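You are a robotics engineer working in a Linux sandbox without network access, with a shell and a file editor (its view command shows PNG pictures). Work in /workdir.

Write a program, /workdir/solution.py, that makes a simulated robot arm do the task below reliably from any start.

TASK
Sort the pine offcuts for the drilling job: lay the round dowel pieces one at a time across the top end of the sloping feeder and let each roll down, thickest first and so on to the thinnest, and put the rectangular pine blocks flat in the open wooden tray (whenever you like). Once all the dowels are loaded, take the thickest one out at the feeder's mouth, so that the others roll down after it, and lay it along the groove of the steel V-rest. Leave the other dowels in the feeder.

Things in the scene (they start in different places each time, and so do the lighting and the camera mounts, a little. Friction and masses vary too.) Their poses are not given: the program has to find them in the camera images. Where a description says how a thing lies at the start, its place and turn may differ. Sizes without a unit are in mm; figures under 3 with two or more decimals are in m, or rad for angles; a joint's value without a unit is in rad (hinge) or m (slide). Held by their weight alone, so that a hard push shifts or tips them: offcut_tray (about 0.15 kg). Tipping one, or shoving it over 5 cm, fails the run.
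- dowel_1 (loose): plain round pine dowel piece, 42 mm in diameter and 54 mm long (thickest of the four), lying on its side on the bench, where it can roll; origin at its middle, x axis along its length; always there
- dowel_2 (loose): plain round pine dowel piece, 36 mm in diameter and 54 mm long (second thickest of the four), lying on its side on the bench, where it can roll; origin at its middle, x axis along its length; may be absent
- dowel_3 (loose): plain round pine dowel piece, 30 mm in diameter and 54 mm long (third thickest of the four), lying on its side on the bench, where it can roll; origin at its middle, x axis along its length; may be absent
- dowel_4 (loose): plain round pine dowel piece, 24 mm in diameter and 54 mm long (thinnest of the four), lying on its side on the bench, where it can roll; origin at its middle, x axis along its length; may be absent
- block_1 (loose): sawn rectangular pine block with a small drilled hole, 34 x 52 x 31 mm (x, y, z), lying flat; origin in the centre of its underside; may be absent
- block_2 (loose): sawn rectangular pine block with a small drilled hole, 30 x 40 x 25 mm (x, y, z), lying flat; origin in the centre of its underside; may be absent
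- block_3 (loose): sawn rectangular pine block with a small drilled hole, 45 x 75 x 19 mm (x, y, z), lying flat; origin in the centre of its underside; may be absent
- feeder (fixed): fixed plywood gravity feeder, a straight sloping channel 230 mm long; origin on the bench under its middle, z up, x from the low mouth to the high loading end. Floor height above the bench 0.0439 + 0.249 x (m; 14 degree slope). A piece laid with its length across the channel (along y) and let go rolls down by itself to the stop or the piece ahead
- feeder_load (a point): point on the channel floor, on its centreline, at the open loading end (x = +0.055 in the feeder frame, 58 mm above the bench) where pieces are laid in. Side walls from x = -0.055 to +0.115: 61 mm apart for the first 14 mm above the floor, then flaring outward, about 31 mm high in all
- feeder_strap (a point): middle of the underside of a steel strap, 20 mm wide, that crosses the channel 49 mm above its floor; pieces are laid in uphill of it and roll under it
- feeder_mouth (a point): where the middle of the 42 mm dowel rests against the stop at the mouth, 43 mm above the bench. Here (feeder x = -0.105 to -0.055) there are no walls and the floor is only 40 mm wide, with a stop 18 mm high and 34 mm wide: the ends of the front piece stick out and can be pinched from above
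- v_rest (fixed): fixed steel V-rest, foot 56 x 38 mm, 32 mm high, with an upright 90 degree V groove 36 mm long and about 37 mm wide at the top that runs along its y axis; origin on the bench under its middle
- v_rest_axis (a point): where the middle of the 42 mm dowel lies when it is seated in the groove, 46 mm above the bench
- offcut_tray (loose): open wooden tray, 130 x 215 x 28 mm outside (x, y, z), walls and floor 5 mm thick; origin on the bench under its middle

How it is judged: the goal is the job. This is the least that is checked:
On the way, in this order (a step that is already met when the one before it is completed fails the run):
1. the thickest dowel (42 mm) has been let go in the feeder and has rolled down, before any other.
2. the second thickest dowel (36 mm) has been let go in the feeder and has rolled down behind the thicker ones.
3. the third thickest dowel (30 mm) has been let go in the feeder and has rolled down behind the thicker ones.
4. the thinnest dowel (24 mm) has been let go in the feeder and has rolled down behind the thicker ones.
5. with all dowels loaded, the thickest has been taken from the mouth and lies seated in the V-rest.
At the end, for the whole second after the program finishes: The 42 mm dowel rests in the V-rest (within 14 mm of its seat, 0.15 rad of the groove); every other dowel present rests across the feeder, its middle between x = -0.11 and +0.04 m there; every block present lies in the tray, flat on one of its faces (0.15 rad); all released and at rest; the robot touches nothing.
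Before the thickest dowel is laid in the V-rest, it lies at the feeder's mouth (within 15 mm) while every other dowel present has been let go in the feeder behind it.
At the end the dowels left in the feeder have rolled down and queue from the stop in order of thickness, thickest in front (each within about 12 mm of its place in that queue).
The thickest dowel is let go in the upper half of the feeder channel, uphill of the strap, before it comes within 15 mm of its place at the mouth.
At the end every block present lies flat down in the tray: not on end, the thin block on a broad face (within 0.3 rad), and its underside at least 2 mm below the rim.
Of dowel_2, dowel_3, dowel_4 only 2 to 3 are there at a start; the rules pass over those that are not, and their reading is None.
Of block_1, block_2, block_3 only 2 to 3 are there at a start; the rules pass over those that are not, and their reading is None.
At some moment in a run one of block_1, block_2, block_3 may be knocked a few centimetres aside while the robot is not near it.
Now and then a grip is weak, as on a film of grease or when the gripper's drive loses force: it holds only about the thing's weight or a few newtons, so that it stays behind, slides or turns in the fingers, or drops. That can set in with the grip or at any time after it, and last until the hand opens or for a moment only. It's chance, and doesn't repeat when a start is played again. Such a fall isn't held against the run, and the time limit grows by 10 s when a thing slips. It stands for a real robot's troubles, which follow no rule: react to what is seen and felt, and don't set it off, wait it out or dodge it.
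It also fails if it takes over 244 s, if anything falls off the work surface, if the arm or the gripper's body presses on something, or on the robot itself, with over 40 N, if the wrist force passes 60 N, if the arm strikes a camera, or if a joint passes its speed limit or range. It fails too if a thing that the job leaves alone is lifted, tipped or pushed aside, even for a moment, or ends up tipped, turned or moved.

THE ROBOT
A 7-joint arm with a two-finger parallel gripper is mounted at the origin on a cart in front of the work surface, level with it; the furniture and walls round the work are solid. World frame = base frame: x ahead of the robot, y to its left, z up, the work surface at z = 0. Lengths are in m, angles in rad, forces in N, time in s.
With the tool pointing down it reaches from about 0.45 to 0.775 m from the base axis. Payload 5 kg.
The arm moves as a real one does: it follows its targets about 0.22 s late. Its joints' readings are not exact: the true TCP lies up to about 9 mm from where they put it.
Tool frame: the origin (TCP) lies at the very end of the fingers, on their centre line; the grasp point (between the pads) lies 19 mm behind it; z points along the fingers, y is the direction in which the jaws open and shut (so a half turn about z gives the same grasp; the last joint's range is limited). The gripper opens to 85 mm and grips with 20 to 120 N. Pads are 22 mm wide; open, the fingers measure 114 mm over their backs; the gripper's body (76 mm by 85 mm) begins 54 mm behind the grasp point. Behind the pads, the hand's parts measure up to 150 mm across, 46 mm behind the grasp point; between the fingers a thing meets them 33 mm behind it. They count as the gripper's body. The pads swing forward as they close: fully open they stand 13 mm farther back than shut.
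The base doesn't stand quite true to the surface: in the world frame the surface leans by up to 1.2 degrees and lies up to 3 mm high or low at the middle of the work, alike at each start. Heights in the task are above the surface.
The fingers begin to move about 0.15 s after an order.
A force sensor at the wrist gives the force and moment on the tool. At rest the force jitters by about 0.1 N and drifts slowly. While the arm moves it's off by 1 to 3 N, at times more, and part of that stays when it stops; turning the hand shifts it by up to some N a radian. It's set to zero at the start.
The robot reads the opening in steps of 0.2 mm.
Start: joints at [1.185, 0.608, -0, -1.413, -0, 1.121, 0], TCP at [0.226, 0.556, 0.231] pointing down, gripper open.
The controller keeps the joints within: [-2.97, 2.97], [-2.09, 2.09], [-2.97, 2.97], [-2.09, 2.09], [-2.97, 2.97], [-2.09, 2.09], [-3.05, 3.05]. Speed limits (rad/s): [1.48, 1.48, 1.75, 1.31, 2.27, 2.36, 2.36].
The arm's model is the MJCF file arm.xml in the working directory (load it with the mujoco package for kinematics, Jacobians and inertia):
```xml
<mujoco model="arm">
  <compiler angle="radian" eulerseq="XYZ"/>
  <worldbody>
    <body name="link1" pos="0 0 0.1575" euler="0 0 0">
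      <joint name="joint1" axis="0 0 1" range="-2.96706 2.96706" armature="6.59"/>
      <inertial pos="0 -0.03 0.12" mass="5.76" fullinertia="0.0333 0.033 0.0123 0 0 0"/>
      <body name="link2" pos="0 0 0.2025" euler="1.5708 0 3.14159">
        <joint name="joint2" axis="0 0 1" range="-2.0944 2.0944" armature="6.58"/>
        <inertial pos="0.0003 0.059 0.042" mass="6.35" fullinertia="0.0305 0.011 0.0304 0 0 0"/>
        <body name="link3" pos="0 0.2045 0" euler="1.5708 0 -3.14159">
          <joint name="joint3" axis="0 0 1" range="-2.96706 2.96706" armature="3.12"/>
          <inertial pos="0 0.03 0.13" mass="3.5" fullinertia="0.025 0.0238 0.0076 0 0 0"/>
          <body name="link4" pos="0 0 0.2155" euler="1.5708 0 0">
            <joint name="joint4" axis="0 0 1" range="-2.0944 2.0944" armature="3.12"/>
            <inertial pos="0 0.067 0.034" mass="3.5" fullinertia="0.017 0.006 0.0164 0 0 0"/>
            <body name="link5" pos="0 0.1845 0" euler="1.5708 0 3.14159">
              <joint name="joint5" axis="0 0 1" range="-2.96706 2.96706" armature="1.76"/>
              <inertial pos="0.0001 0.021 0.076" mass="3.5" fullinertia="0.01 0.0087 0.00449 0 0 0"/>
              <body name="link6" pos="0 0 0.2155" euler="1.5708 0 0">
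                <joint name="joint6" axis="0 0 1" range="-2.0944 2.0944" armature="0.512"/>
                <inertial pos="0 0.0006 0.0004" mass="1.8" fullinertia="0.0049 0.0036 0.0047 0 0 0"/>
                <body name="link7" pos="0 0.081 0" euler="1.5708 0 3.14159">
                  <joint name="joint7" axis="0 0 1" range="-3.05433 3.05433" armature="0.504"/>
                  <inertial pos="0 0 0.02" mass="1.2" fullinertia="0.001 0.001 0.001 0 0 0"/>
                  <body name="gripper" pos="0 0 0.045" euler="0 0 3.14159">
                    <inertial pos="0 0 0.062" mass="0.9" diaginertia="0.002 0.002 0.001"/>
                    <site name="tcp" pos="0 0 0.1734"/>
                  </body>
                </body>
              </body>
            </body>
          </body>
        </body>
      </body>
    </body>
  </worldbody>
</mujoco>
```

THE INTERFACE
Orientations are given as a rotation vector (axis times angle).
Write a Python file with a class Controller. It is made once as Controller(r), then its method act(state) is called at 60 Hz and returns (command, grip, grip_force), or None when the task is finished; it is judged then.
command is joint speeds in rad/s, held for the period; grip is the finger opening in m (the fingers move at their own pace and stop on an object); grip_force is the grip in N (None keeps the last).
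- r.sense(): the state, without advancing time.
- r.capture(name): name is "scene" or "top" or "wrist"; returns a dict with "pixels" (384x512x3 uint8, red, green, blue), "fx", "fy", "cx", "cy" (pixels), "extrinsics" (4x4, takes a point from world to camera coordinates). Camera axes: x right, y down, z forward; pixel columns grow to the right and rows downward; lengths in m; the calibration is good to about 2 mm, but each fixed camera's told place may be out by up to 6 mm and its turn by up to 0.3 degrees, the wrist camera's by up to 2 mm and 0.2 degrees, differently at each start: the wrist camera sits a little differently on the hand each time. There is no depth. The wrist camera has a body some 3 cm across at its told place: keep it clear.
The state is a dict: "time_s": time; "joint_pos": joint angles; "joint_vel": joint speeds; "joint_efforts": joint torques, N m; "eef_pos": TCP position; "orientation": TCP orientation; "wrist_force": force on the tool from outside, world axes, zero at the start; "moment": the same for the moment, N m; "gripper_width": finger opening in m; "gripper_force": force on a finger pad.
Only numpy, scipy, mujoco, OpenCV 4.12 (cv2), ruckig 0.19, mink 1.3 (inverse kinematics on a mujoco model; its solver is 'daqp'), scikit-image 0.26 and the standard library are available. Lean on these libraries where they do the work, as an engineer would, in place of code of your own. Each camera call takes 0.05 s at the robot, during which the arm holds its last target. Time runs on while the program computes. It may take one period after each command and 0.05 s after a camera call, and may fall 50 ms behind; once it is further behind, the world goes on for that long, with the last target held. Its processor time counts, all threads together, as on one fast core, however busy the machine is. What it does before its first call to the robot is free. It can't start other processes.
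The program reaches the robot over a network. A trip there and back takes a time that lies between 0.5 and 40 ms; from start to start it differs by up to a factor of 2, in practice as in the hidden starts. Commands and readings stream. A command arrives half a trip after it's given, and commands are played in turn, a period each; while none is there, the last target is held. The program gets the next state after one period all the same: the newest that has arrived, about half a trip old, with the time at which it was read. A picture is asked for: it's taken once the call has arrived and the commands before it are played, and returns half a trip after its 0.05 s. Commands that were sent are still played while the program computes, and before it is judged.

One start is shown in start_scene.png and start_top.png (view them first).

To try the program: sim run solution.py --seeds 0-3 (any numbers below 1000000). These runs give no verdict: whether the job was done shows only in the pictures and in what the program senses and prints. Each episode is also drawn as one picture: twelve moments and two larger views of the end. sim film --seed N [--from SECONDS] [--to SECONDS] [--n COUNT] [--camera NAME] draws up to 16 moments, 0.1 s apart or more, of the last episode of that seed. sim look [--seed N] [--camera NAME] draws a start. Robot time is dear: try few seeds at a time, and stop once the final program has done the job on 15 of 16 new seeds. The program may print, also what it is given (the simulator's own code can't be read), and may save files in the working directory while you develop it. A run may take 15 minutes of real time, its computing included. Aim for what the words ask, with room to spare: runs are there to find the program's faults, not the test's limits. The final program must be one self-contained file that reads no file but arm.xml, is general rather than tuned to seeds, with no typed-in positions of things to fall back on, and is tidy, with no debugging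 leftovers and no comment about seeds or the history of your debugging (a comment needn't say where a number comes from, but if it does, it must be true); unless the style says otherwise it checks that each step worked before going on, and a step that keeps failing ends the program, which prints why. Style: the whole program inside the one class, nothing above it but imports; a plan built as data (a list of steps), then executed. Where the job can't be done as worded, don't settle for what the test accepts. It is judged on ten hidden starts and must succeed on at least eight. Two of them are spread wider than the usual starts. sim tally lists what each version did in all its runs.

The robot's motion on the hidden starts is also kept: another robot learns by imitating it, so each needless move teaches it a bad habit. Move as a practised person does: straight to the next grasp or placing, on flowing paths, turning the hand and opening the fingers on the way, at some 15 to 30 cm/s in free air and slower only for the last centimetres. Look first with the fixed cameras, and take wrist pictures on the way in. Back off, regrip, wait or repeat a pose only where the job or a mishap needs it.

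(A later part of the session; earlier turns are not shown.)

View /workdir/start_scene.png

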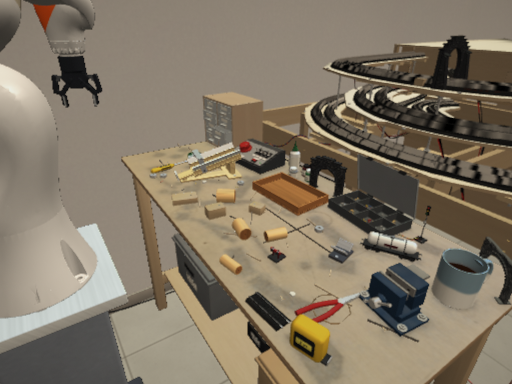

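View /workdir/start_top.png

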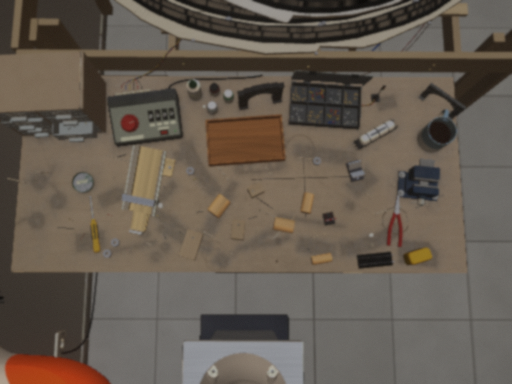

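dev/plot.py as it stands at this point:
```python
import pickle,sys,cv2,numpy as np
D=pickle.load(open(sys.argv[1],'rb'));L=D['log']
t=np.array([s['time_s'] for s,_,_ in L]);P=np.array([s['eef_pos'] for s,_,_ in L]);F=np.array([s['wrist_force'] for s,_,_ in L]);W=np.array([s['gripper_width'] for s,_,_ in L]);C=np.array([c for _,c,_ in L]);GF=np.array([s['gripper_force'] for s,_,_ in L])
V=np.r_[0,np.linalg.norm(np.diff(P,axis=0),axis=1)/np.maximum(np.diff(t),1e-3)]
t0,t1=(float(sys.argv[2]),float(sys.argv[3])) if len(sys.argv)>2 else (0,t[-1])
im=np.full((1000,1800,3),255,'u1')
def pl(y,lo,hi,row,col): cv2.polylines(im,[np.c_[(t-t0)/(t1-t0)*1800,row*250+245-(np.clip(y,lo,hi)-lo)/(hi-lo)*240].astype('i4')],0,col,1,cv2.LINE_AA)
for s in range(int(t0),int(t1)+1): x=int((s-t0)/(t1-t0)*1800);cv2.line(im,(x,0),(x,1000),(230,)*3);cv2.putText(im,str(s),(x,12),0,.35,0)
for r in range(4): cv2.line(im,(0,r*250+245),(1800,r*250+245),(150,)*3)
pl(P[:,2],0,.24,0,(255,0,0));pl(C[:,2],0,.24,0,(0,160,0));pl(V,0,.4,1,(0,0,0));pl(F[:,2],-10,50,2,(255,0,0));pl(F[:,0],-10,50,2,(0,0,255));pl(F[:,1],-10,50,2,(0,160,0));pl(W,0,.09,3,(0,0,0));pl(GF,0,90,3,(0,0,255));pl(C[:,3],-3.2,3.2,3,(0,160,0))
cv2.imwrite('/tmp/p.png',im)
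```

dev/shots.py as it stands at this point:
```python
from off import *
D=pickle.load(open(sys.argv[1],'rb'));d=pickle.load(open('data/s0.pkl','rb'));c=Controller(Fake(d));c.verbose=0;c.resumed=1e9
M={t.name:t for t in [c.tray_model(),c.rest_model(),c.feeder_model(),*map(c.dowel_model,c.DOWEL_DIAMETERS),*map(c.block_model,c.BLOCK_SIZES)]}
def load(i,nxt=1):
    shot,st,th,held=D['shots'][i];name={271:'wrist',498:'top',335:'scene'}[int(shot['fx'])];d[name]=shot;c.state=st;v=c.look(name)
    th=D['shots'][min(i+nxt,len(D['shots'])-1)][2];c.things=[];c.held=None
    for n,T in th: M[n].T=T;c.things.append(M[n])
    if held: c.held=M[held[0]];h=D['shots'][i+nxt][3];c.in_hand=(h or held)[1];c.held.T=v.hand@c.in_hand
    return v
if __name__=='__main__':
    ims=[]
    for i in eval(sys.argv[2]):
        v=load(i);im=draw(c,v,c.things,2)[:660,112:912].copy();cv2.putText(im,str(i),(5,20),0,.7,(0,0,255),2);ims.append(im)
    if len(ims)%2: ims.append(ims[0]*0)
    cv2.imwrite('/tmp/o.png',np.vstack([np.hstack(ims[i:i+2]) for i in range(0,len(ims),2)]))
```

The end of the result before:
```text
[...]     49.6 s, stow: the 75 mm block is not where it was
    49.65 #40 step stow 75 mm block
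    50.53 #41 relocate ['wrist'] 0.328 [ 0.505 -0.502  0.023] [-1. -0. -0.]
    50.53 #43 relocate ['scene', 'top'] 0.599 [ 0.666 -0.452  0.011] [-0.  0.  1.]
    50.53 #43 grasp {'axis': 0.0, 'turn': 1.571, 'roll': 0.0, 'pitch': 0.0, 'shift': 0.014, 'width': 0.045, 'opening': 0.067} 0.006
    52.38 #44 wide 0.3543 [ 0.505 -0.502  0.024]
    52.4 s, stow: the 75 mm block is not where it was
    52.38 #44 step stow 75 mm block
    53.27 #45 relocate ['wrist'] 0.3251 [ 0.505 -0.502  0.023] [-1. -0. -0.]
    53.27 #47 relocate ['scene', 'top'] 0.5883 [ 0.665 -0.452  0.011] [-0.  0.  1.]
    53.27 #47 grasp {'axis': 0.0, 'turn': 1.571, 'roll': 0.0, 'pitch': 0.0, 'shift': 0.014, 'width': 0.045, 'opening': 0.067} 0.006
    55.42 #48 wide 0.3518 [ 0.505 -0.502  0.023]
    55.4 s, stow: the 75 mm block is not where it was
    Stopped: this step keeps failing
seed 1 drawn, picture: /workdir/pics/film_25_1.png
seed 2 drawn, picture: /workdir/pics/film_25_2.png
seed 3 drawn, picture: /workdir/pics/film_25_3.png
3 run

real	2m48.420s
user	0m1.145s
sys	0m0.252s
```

```bash
cd /workdir; python dev/plot.py data/r1.pkl 0 35;  python dev/shots.py data/r1.pkl 11,12,32,36,39,40
```

View /tmp/p.png

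View /tmp/o.png

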